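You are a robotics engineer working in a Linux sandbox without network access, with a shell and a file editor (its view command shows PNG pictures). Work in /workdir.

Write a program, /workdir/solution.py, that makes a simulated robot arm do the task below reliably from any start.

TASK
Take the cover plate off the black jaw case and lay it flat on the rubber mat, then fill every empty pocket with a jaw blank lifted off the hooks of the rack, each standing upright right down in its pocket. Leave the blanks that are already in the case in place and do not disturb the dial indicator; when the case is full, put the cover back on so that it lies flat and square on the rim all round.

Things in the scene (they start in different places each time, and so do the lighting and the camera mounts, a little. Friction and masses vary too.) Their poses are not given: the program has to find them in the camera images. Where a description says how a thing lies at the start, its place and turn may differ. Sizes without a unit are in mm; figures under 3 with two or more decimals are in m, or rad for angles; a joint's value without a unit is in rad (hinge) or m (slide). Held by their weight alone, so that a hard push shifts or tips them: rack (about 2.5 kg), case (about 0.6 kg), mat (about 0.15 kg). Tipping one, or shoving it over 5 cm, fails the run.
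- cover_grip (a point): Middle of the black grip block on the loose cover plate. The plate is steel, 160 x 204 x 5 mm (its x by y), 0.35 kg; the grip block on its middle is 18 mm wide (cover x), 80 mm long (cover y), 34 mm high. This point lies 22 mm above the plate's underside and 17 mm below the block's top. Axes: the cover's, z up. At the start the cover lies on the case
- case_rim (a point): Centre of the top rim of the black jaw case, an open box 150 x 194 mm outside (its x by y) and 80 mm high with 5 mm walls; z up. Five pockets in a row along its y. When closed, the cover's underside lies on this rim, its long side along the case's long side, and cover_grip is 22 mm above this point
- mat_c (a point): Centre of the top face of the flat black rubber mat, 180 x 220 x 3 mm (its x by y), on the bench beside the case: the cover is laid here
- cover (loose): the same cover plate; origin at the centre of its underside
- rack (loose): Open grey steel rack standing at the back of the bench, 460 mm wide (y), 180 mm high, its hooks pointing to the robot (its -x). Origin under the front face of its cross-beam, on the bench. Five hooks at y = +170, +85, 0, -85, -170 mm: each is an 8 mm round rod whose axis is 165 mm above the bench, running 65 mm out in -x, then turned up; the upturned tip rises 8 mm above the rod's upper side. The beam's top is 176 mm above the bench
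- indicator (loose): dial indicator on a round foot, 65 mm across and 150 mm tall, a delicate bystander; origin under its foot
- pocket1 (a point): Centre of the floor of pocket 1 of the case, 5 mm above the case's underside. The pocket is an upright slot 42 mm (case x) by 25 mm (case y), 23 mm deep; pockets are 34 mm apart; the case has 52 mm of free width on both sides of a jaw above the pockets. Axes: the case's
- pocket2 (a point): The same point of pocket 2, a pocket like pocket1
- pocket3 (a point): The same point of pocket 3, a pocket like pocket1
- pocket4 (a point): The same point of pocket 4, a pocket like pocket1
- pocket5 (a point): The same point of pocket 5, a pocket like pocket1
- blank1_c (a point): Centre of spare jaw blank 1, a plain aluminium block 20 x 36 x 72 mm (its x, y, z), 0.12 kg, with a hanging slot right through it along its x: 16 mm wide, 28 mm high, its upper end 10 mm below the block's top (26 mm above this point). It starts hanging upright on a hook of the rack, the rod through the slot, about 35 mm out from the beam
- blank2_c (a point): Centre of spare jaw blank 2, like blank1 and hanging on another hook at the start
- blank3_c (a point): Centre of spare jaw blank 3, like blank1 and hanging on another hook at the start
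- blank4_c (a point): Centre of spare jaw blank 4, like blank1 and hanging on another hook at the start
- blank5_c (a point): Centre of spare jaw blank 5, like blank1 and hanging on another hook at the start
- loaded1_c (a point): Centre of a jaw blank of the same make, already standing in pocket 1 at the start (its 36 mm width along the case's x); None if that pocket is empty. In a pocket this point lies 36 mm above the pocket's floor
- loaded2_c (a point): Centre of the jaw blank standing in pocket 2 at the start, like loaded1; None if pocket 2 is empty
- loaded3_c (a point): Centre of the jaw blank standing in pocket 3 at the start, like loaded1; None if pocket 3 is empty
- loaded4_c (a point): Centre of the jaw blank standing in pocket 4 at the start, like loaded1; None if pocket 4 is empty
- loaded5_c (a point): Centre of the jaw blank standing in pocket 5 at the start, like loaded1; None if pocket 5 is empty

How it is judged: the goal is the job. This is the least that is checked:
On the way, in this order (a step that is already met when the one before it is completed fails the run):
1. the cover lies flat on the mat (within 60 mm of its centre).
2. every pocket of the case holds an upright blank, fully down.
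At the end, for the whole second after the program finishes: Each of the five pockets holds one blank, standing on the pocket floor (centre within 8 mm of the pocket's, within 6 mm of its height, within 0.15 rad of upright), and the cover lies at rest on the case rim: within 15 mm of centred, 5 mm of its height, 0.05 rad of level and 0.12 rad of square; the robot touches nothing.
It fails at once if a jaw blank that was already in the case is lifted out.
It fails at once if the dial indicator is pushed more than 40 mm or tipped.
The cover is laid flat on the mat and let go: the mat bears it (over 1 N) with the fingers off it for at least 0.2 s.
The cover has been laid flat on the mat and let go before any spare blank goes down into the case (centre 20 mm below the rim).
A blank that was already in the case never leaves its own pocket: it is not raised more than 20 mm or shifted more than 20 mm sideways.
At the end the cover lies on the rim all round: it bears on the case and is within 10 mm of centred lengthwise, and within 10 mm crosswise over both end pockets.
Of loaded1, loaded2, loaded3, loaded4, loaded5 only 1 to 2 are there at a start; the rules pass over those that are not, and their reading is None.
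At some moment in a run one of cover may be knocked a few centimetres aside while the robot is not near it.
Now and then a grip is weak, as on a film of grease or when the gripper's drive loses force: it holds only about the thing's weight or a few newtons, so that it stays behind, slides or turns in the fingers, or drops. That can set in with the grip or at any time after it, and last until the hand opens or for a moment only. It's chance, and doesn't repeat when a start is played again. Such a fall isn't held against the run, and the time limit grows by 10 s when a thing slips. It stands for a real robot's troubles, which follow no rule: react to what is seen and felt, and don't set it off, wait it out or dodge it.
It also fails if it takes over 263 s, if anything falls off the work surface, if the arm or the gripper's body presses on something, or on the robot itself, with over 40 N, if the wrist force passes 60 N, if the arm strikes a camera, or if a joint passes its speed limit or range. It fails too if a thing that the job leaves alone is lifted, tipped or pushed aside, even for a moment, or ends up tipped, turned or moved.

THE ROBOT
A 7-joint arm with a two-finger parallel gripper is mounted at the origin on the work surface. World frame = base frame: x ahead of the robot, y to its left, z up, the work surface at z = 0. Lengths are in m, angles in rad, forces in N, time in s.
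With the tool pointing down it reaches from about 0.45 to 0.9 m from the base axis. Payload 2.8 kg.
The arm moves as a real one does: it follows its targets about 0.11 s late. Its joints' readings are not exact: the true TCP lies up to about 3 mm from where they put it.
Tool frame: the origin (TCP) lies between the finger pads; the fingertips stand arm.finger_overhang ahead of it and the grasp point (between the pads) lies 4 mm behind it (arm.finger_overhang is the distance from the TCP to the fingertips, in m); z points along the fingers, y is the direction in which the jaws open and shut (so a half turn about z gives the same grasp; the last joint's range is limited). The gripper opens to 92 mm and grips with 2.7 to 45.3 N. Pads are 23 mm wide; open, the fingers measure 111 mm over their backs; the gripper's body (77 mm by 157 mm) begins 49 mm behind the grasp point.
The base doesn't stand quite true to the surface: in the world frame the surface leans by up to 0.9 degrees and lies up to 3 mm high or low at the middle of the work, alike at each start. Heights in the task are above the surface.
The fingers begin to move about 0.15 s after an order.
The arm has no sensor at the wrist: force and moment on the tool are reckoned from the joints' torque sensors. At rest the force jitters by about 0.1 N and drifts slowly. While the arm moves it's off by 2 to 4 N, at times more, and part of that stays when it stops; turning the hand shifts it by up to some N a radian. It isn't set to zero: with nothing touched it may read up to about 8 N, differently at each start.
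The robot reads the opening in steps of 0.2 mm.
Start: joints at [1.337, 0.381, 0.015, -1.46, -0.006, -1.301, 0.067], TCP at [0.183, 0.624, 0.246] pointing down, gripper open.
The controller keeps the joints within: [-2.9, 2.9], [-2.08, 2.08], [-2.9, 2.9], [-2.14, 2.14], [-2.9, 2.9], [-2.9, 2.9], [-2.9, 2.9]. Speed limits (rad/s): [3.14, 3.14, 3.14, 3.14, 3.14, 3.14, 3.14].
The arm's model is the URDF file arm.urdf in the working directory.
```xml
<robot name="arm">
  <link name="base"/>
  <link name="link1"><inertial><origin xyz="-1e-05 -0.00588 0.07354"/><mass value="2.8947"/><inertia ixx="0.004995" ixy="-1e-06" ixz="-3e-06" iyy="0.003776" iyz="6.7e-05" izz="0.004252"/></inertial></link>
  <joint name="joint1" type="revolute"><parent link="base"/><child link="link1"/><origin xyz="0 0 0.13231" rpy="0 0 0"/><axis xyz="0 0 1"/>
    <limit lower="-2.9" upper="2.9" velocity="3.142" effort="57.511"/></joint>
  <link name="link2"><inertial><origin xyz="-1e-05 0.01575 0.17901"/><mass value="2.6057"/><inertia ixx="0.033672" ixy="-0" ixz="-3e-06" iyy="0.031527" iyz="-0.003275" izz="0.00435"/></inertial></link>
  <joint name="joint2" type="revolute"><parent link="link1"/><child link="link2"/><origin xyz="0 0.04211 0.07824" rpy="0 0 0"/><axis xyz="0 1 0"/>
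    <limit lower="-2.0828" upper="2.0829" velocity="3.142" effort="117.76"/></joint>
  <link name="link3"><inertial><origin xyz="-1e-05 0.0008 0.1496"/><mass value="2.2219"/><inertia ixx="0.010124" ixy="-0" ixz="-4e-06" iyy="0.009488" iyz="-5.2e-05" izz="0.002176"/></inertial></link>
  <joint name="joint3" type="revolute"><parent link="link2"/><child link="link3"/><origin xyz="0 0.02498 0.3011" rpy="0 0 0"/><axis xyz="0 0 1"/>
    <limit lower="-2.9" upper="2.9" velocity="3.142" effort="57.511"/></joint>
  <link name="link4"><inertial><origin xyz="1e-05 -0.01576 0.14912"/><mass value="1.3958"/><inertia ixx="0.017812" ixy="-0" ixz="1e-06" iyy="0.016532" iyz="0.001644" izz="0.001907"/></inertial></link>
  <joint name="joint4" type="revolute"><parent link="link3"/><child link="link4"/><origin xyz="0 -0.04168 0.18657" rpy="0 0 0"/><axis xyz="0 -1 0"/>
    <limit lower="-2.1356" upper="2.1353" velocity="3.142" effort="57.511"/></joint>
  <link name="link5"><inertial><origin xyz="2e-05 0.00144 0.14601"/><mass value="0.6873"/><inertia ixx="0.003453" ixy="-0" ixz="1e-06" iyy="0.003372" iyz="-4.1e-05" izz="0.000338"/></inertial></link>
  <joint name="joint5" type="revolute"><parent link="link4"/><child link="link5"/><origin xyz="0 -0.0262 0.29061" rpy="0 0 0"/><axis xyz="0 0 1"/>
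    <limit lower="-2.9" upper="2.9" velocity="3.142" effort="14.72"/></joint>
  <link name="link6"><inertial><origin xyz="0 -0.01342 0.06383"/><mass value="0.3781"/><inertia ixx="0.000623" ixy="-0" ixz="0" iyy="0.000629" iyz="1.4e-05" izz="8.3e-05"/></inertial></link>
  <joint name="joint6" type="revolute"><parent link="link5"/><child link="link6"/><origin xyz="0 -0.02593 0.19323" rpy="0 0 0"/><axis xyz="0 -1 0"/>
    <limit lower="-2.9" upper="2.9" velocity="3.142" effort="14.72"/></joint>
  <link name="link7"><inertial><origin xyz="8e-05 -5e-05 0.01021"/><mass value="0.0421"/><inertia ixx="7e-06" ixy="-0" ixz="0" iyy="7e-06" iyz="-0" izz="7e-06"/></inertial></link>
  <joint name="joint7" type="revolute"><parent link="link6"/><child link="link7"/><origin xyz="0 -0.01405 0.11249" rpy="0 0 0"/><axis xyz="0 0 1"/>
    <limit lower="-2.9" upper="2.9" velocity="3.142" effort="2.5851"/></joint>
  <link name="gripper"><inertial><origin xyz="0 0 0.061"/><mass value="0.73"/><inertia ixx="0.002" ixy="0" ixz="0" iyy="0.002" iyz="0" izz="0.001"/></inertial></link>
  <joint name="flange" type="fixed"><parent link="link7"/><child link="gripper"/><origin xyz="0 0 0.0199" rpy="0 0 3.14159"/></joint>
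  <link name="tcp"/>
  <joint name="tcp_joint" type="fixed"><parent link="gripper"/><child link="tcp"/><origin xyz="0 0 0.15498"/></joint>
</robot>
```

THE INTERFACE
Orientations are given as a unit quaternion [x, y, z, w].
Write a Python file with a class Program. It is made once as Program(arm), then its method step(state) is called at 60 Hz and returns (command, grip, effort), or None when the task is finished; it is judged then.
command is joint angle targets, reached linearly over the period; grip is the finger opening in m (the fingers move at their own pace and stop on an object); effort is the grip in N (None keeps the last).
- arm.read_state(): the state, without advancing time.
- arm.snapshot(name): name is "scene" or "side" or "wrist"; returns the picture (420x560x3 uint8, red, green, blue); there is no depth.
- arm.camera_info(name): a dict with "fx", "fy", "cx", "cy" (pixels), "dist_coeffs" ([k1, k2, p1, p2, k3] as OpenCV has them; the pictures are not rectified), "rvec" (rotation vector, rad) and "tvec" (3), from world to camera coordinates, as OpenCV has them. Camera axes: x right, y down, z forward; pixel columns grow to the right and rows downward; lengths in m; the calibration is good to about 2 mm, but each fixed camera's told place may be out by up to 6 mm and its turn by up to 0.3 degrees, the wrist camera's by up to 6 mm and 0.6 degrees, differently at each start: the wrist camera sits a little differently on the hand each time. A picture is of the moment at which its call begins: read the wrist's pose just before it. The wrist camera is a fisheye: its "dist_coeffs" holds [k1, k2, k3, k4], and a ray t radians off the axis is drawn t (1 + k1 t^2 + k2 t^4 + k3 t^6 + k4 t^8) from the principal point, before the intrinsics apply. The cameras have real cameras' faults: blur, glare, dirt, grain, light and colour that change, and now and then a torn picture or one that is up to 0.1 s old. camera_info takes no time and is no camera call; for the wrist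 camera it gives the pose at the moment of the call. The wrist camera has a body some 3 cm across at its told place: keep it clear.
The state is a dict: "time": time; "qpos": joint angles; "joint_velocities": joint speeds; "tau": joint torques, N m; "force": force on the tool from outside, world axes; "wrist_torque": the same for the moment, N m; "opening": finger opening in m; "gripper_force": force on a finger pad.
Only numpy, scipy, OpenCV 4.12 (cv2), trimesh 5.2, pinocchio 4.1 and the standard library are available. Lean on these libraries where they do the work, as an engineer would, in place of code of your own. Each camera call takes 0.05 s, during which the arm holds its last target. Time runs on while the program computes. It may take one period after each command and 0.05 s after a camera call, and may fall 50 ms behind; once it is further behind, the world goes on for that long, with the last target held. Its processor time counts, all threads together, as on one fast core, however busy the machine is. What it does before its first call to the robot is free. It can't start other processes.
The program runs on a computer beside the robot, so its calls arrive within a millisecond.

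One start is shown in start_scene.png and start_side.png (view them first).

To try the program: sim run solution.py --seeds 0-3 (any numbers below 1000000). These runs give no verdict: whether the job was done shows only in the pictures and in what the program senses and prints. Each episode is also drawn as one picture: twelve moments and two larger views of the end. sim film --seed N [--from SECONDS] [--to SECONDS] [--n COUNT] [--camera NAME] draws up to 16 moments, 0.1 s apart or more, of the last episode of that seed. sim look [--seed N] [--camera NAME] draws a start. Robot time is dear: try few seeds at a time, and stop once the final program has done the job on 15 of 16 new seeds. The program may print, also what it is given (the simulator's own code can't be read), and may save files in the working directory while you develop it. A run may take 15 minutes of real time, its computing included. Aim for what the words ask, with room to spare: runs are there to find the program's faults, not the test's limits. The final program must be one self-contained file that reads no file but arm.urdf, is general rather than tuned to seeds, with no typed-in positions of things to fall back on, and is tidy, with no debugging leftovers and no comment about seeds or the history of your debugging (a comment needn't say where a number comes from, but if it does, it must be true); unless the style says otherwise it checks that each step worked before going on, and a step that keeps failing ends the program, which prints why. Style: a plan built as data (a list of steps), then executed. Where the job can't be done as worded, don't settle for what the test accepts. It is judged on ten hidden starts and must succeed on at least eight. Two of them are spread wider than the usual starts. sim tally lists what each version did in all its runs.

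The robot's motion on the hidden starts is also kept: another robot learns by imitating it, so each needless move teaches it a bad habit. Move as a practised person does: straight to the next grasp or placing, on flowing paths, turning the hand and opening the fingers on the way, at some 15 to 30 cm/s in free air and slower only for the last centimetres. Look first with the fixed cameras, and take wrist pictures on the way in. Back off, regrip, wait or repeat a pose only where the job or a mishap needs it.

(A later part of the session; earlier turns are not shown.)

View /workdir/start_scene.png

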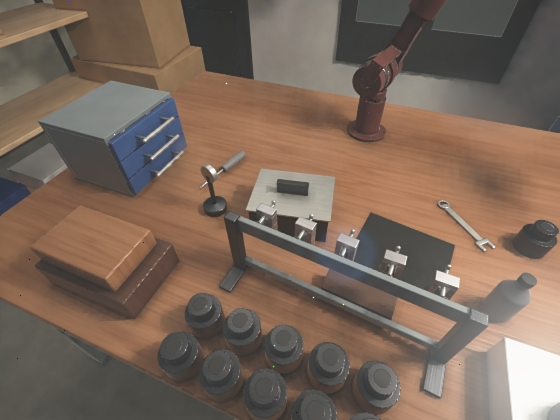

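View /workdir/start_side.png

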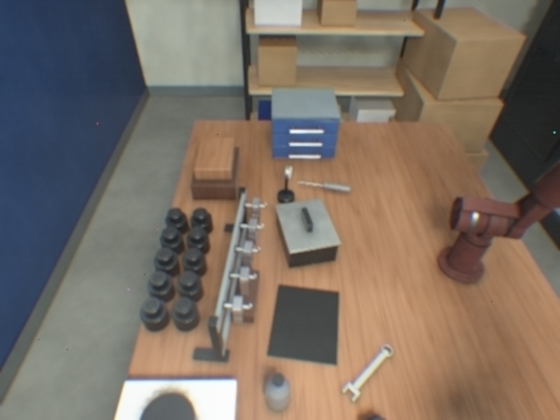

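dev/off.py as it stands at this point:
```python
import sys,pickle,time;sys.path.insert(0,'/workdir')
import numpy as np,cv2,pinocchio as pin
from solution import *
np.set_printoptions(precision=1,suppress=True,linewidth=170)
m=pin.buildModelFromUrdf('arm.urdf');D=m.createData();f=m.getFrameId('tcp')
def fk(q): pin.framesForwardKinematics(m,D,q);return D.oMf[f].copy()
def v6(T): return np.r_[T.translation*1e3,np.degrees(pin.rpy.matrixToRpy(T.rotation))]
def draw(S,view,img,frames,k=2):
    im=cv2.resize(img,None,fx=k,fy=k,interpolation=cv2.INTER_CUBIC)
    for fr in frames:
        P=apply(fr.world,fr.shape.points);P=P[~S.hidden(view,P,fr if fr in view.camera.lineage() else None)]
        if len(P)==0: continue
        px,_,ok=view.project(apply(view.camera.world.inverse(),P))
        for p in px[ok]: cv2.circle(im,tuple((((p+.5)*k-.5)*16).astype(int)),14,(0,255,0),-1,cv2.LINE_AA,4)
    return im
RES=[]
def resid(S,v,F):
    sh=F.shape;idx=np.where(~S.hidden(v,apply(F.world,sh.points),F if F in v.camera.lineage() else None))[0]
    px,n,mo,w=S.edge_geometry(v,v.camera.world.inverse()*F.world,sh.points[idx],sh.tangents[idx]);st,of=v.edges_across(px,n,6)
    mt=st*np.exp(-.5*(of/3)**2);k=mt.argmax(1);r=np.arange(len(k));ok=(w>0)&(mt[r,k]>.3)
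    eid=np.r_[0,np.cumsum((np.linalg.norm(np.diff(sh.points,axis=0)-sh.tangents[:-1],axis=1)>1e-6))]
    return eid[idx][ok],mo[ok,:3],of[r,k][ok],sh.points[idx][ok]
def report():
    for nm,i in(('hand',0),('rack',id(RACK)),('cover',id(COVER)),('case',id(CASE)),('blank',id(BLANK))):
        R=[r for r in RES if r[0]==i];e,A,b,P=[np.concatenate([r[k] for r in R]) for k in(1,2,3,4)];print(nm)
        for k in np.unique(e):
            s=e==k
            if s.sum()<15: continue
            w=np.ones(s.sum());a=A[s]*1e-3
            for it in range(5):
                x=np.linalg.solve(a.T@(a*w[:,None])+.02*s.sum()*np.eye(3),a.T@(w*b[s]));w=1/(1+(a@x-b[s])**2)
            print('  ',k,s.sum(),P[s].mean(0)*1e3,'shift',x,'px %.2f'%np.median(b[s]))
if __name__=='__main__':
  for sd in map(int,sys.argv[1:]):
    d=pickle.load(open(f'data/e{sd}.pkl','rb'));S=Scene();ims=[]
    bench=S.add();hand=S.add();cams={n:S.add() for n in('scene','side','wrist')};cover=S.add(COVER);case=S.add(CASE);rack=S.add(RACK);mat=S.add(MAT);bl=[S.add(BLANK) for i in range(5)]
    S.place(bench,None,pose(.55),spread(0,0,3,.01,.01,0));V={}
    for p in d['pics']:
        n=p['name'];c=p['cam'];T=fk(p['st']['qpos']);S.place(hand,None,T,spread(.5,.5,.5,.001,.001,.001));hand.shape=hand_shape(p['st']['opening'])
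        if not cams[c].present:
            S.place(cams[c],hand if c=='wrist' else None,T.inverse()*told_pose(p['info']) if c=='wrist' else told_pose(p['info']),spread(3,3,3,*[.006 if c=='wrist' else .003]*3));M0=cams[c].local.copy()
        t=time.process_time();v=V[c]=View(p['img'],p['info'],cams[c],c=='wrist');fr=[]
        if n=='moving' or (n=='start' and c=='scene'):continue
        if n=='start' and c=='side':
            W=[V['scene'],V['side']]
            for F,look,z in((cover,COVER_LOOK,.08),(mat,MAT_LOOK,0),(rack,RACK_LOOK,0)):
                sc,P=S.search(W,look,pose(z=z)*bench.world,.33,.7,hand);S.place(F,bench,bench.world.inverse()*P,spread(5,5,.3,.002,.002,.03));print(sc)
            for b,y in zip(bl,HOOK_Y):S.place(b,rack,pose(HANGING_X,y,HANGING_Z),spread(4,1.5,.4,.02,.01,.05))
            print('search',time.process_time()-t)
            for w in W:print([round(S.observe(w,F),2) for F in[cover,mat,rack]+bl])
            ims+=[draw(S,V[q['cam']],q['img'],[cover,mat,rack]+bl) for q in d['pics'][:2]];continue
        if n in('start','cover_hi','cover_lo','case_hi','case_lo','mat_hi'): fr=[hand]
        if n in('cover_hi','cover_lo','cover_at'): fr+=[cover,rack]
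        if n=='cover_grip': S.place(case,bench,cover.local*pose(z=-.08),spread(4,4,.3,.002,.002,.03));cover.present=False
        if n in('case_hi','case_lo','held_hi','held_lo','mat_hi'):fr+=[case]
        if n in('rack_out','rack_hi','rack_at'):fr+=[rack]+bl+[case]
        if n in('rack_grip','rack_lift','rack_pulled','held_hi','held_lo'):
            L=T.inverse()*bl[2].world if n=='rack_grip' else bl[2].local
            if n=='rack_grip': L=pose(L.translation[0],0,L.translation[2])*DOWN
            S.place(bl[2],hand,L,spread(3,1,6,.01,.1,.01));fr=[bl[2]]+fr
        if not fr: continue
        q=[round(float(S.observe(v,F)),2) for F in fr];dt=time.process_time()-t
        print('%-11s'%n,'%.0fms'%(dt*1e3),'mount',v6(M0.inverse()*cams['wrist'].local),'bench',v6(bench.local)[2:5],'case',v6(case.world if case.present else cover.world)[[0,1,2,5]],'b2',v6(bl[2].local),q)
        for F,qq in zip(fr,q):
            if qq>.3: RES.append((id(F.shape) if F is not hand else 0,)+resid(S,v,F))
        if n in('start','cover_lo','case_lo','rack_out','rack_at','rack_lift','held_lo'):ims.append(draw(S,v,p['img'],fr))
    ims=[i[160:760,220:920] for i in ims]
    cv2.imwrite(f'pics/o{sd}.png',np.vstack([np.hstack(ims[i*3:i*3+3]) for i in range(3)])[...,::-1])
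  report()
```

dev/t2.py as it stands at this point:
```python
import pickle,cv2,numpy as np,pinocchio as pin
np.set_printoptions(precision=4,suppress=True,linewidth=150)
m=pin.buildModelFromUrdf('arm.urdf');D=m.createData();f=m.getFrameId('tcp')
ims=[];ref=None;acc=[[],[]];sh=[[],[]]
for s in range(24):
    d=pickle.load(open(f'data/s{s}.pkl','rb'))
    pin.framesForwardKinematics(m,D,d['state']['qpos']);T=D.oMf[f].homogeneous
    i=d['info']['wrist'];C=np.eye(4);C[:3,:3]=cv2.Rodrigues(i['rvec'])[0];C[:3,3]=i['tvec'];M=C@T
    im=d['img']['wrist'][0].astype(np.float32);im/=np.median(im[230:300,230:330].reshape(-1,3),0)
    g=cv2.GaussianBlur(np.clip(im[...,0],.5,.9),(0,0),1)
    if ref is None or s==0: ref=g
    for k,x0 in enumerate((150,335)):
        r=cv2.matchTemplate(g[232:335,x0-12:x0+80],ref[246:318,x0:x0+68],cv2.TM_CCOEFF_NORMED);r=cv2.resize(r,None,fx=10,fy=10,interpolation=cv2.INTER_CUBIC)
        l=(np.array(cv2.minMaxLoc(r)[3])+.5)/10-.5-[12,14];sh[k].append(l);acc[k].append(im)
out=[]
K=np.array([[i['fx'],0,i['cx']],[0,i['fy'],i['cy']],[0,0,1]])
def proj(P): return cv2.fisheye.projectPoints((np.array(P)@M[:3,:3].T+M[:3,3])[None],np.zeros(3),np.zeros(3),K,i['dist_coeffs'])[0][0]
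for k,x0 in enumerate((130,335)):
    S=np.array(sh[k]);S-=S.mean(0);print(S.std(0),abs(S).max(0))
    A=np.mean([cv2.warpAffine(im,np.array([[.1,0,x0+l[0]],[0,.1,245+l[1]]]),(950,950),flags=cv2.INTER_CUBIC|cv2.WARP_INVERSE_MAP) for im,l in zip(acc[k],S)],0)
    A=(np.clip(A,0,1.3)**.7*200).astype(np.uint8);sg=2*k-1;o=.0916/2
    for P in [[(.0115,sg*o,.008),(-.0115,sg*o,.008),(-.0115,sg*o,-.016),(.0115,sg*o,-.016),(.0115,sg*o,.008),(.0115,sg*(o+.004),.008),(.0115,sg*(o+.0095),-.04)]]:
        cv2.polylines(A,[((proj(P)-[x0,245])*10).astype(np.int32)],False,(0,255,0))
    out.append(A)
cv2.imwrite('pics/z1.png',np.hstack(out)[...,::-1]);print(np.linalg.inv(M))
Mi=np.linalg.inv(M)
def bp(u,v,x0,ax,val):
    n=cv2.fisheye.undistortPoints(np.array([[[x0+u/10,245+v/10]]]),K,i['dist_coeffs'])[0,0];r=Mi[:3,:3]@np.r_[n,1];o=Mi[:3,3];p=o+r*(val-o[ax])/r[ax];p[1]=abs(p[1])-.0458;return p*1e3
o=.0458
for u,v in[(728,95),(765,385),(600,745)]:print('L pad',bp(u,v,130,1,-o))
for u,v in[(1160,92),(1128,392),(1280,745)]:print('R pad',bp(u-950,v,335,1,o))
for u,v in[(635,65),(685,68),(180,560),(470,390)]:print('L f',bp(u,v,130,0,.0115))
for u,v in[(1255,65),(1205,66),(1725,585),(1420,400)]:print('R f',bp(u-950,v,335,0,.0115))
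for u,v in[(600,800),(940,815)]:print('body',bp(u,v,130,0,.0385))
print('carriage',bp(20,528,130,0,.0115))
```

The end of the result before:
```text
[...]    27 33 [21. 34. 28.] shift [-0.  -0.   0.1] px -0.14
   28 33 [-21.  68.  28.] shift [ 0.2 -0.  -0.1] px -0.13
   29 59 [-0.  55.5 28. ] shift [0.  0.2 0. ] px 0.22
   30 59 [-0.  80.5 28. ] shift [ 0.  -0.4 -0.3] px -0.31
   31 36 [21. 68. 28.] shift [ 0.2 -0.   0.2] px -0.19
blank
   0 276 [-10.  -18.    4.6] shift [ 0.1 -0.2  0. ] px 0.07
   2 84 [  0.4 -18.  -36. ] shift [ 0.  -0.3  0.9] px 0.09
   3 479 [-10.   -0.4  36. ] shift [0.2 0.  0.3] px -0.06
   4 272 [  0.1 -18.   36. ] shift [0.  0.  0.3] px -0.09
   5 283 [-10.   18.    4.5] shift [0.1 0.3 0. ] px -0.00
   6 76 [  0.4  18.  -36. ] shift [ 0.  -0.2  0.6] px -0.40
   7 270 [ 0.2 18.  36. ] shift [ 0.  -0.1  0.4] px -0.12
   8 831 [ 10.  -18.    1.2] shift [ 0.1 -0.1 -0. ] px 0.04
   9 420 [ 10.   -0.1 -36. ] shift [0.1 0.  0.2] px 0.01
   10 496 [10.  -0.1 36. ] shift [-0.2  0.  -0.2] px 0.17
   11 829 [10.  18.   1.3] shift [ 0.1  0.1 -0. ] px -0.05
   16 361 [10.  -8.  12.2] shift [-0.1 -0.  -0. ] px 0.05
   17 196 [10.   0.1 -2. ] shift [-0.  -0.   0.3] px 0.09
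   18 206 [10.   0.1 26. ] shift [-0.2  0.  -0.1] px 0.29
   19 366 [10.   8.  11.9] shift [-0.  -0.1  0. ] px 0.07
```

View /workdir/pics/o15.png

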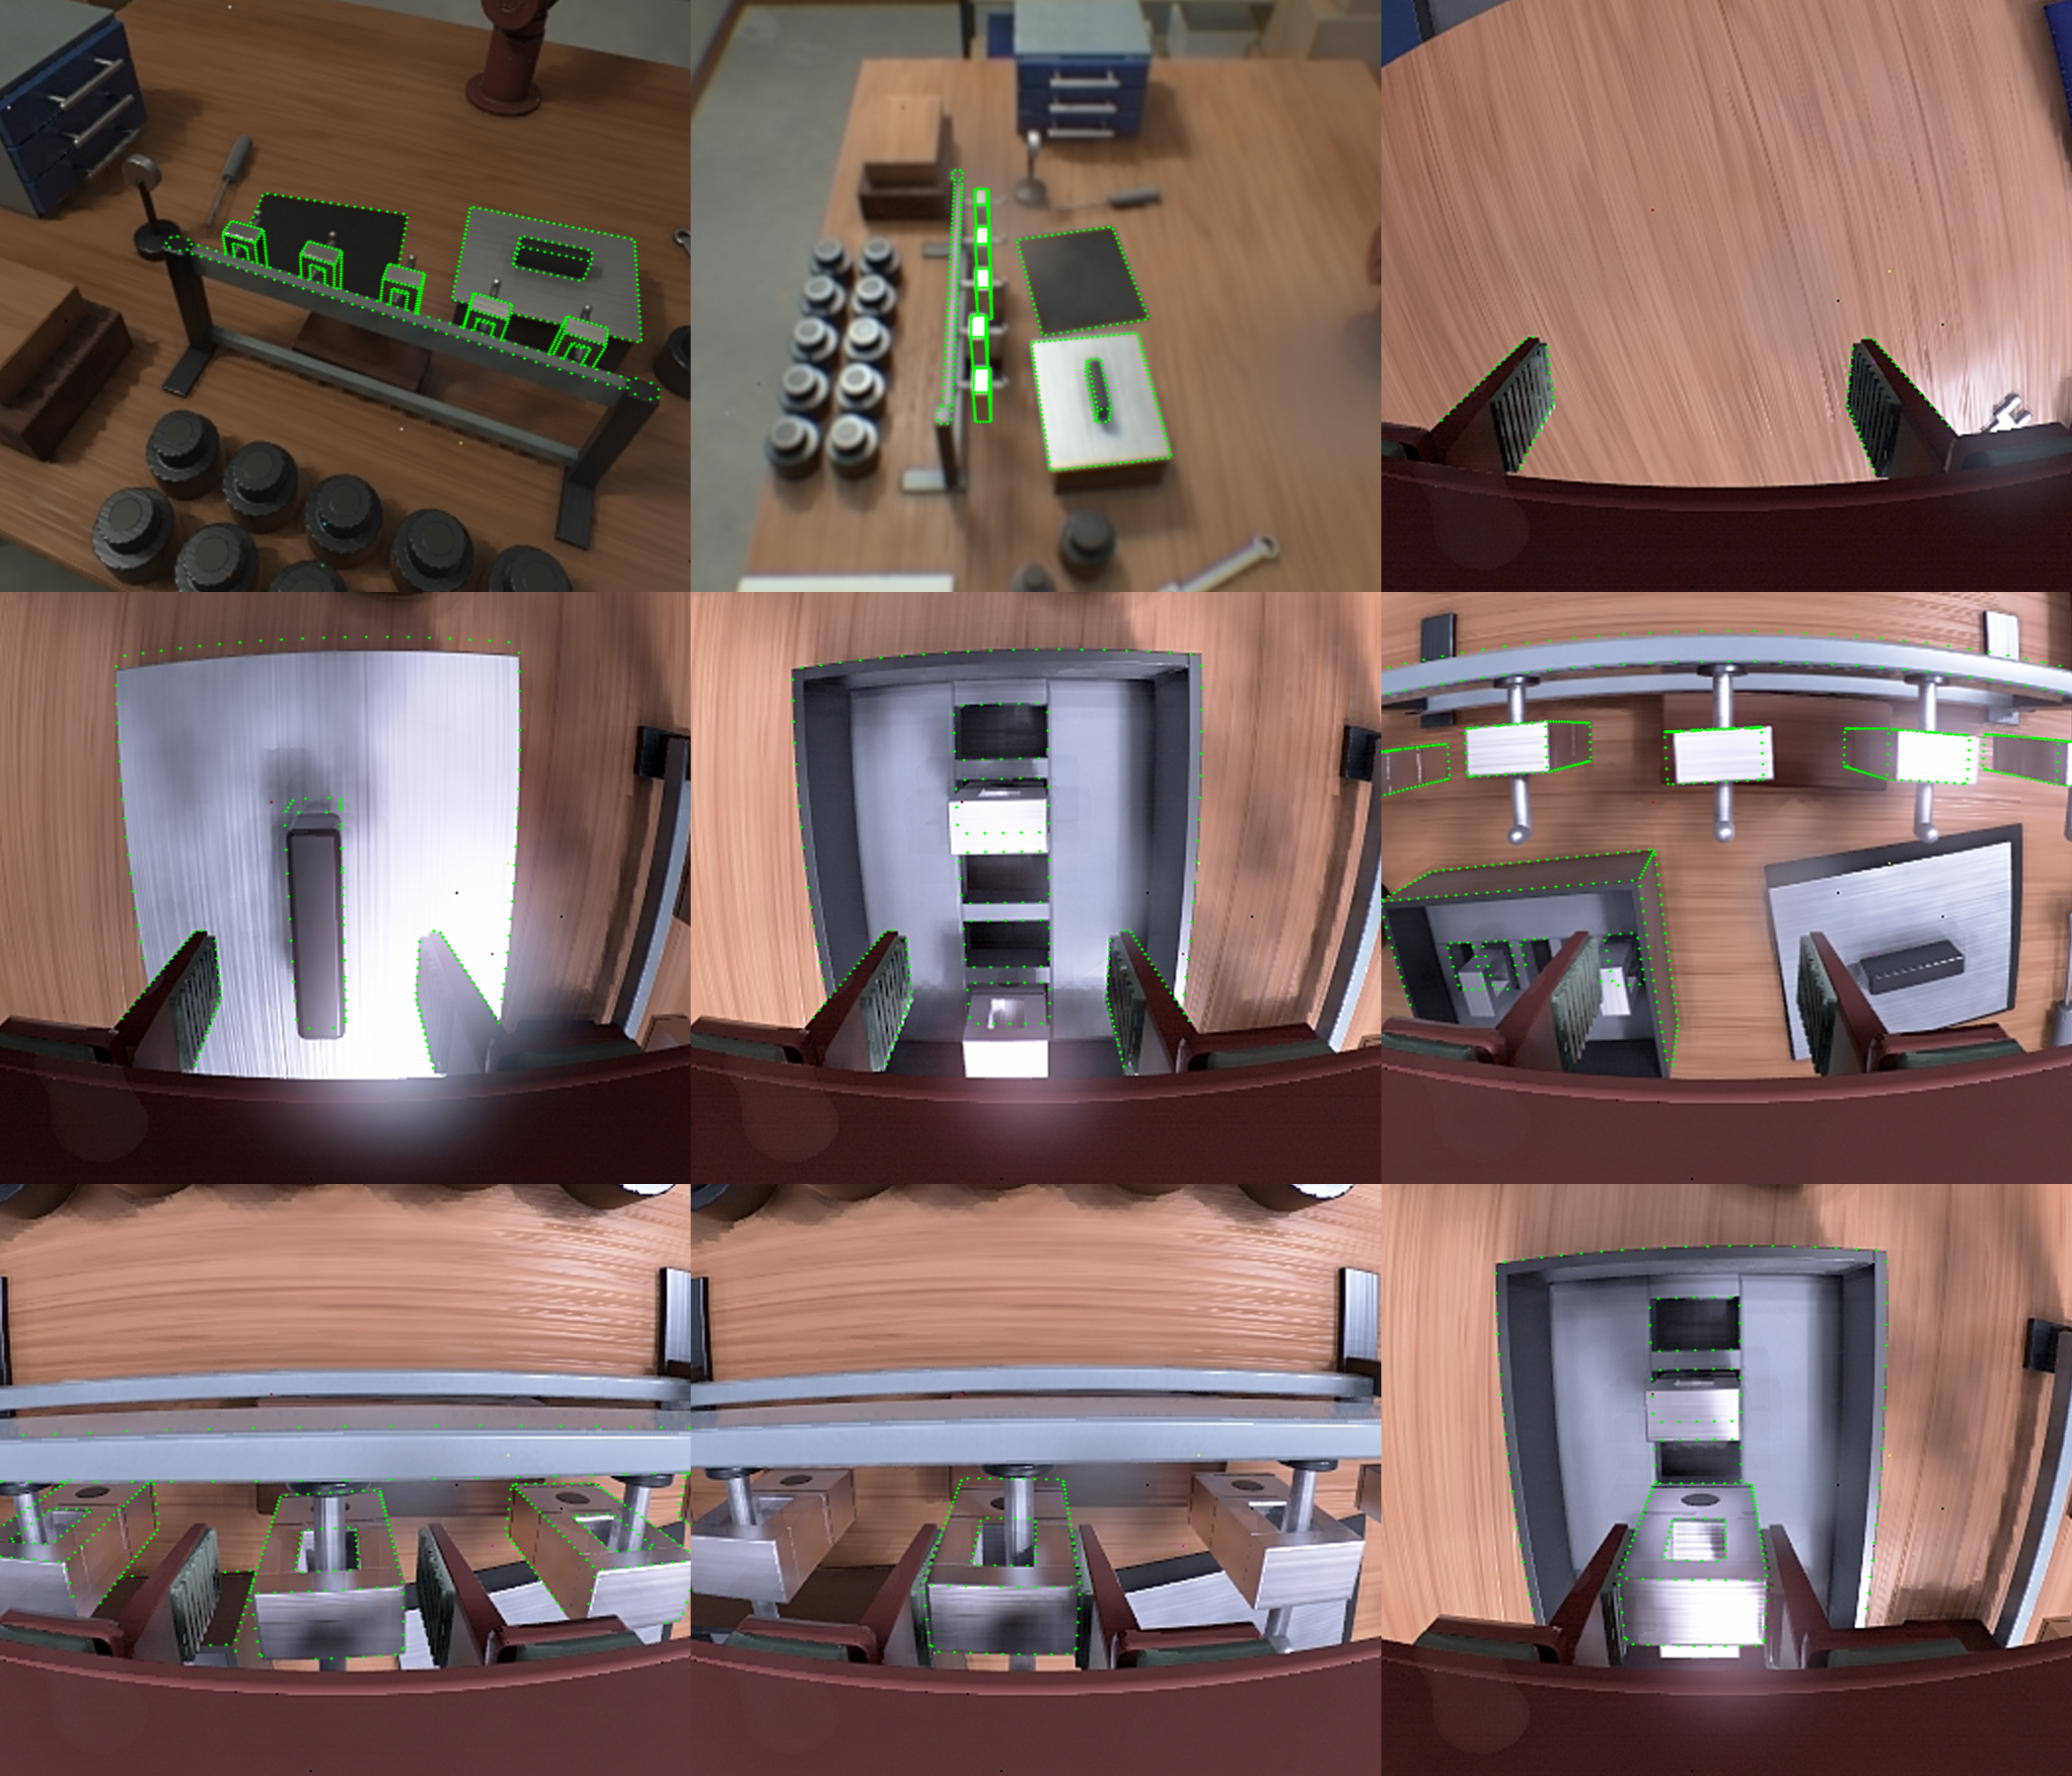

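```bash
cd /workdir; cat > dev/t4.py <<'E'
import sys;sys.path.insert(0,'dev')
from off import *
out=[]
for sd,mo,b in[(13,[-2,.1,.7,-.1,-.4,.1],[3.6,0,8.8,1]),(14,[-1.9,-1.4,-1.2,.1,.2,0],[3.3,0,6.5,.3])]:
    d=pickle.load(open(f'data/e{sd}.pkl','rb'));p=[p for p in d['pics'] if p['name']=='held_hi'][0]
    M=fk(p['st']['qpos']).inverse()*told_pose(p['info'])*pose(*np.array(mo[:3])*1e-3,*np.radians(mo[3:]))
    v=View(p['img'],p['info'],None,True);B=pose(*np.array(b[:3])*1e-3,np.pi,np.radians(b[3]),0)
    Y,Z=np.meshgrid(np.arange(-25,25,.1),np.arange(45,-45,-.1));P=np.c_[np.full(Y.size,10),Y.ravel(),Z.ravel()]*1e-3
    im=v.sample(v.project(apply(M.inverse()*B,P))[0].reshape(*Y.shape,2)).astype(np.uint8)
    for z in range(-40,45,10): cv2.line(im,(0,450-z*10),(30,450-z*10),(0,255,0));cv2.putText(im,str(z),(32,455-z*10),0,.5,(0,255,0))
    out.append(im)
cv2.imwrite('pics/z1.png',np.hstack(out)[...,::-1])
E
python3 dev/t4.py
```

View /workdir/pics/z1.png

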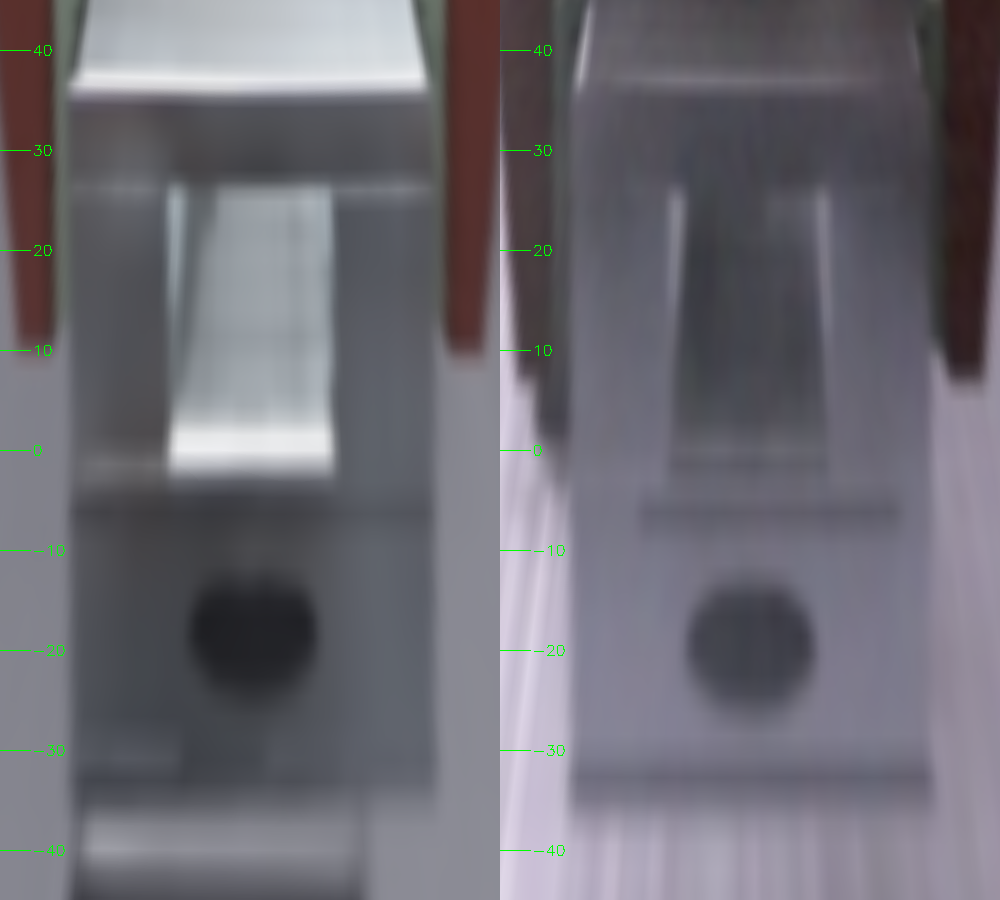

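```bash
cd /workdir; python3 - <<'E'
import pickle,cv2,numpy as np
ims=[]
for s in (13,15):
    d=pickle.load(open(f'data/e{s}.pkl','rb'))
    for p in d['pics']:
        if p['name']=='open':
            x0,y0=(250,220) if p['cam']=='side' else (320,150)
            ims.append(cv2.resize(p['img'][y0:y0+130,x0:x0+140],None,fx=3.4,fy=3.4,interpolation=cv2.INTER_CUBIC))
cv2.imwrite('pics/z1.png',np.hstack(ims)[...,::-1])
E
```

View /workdir/pics/z1.png

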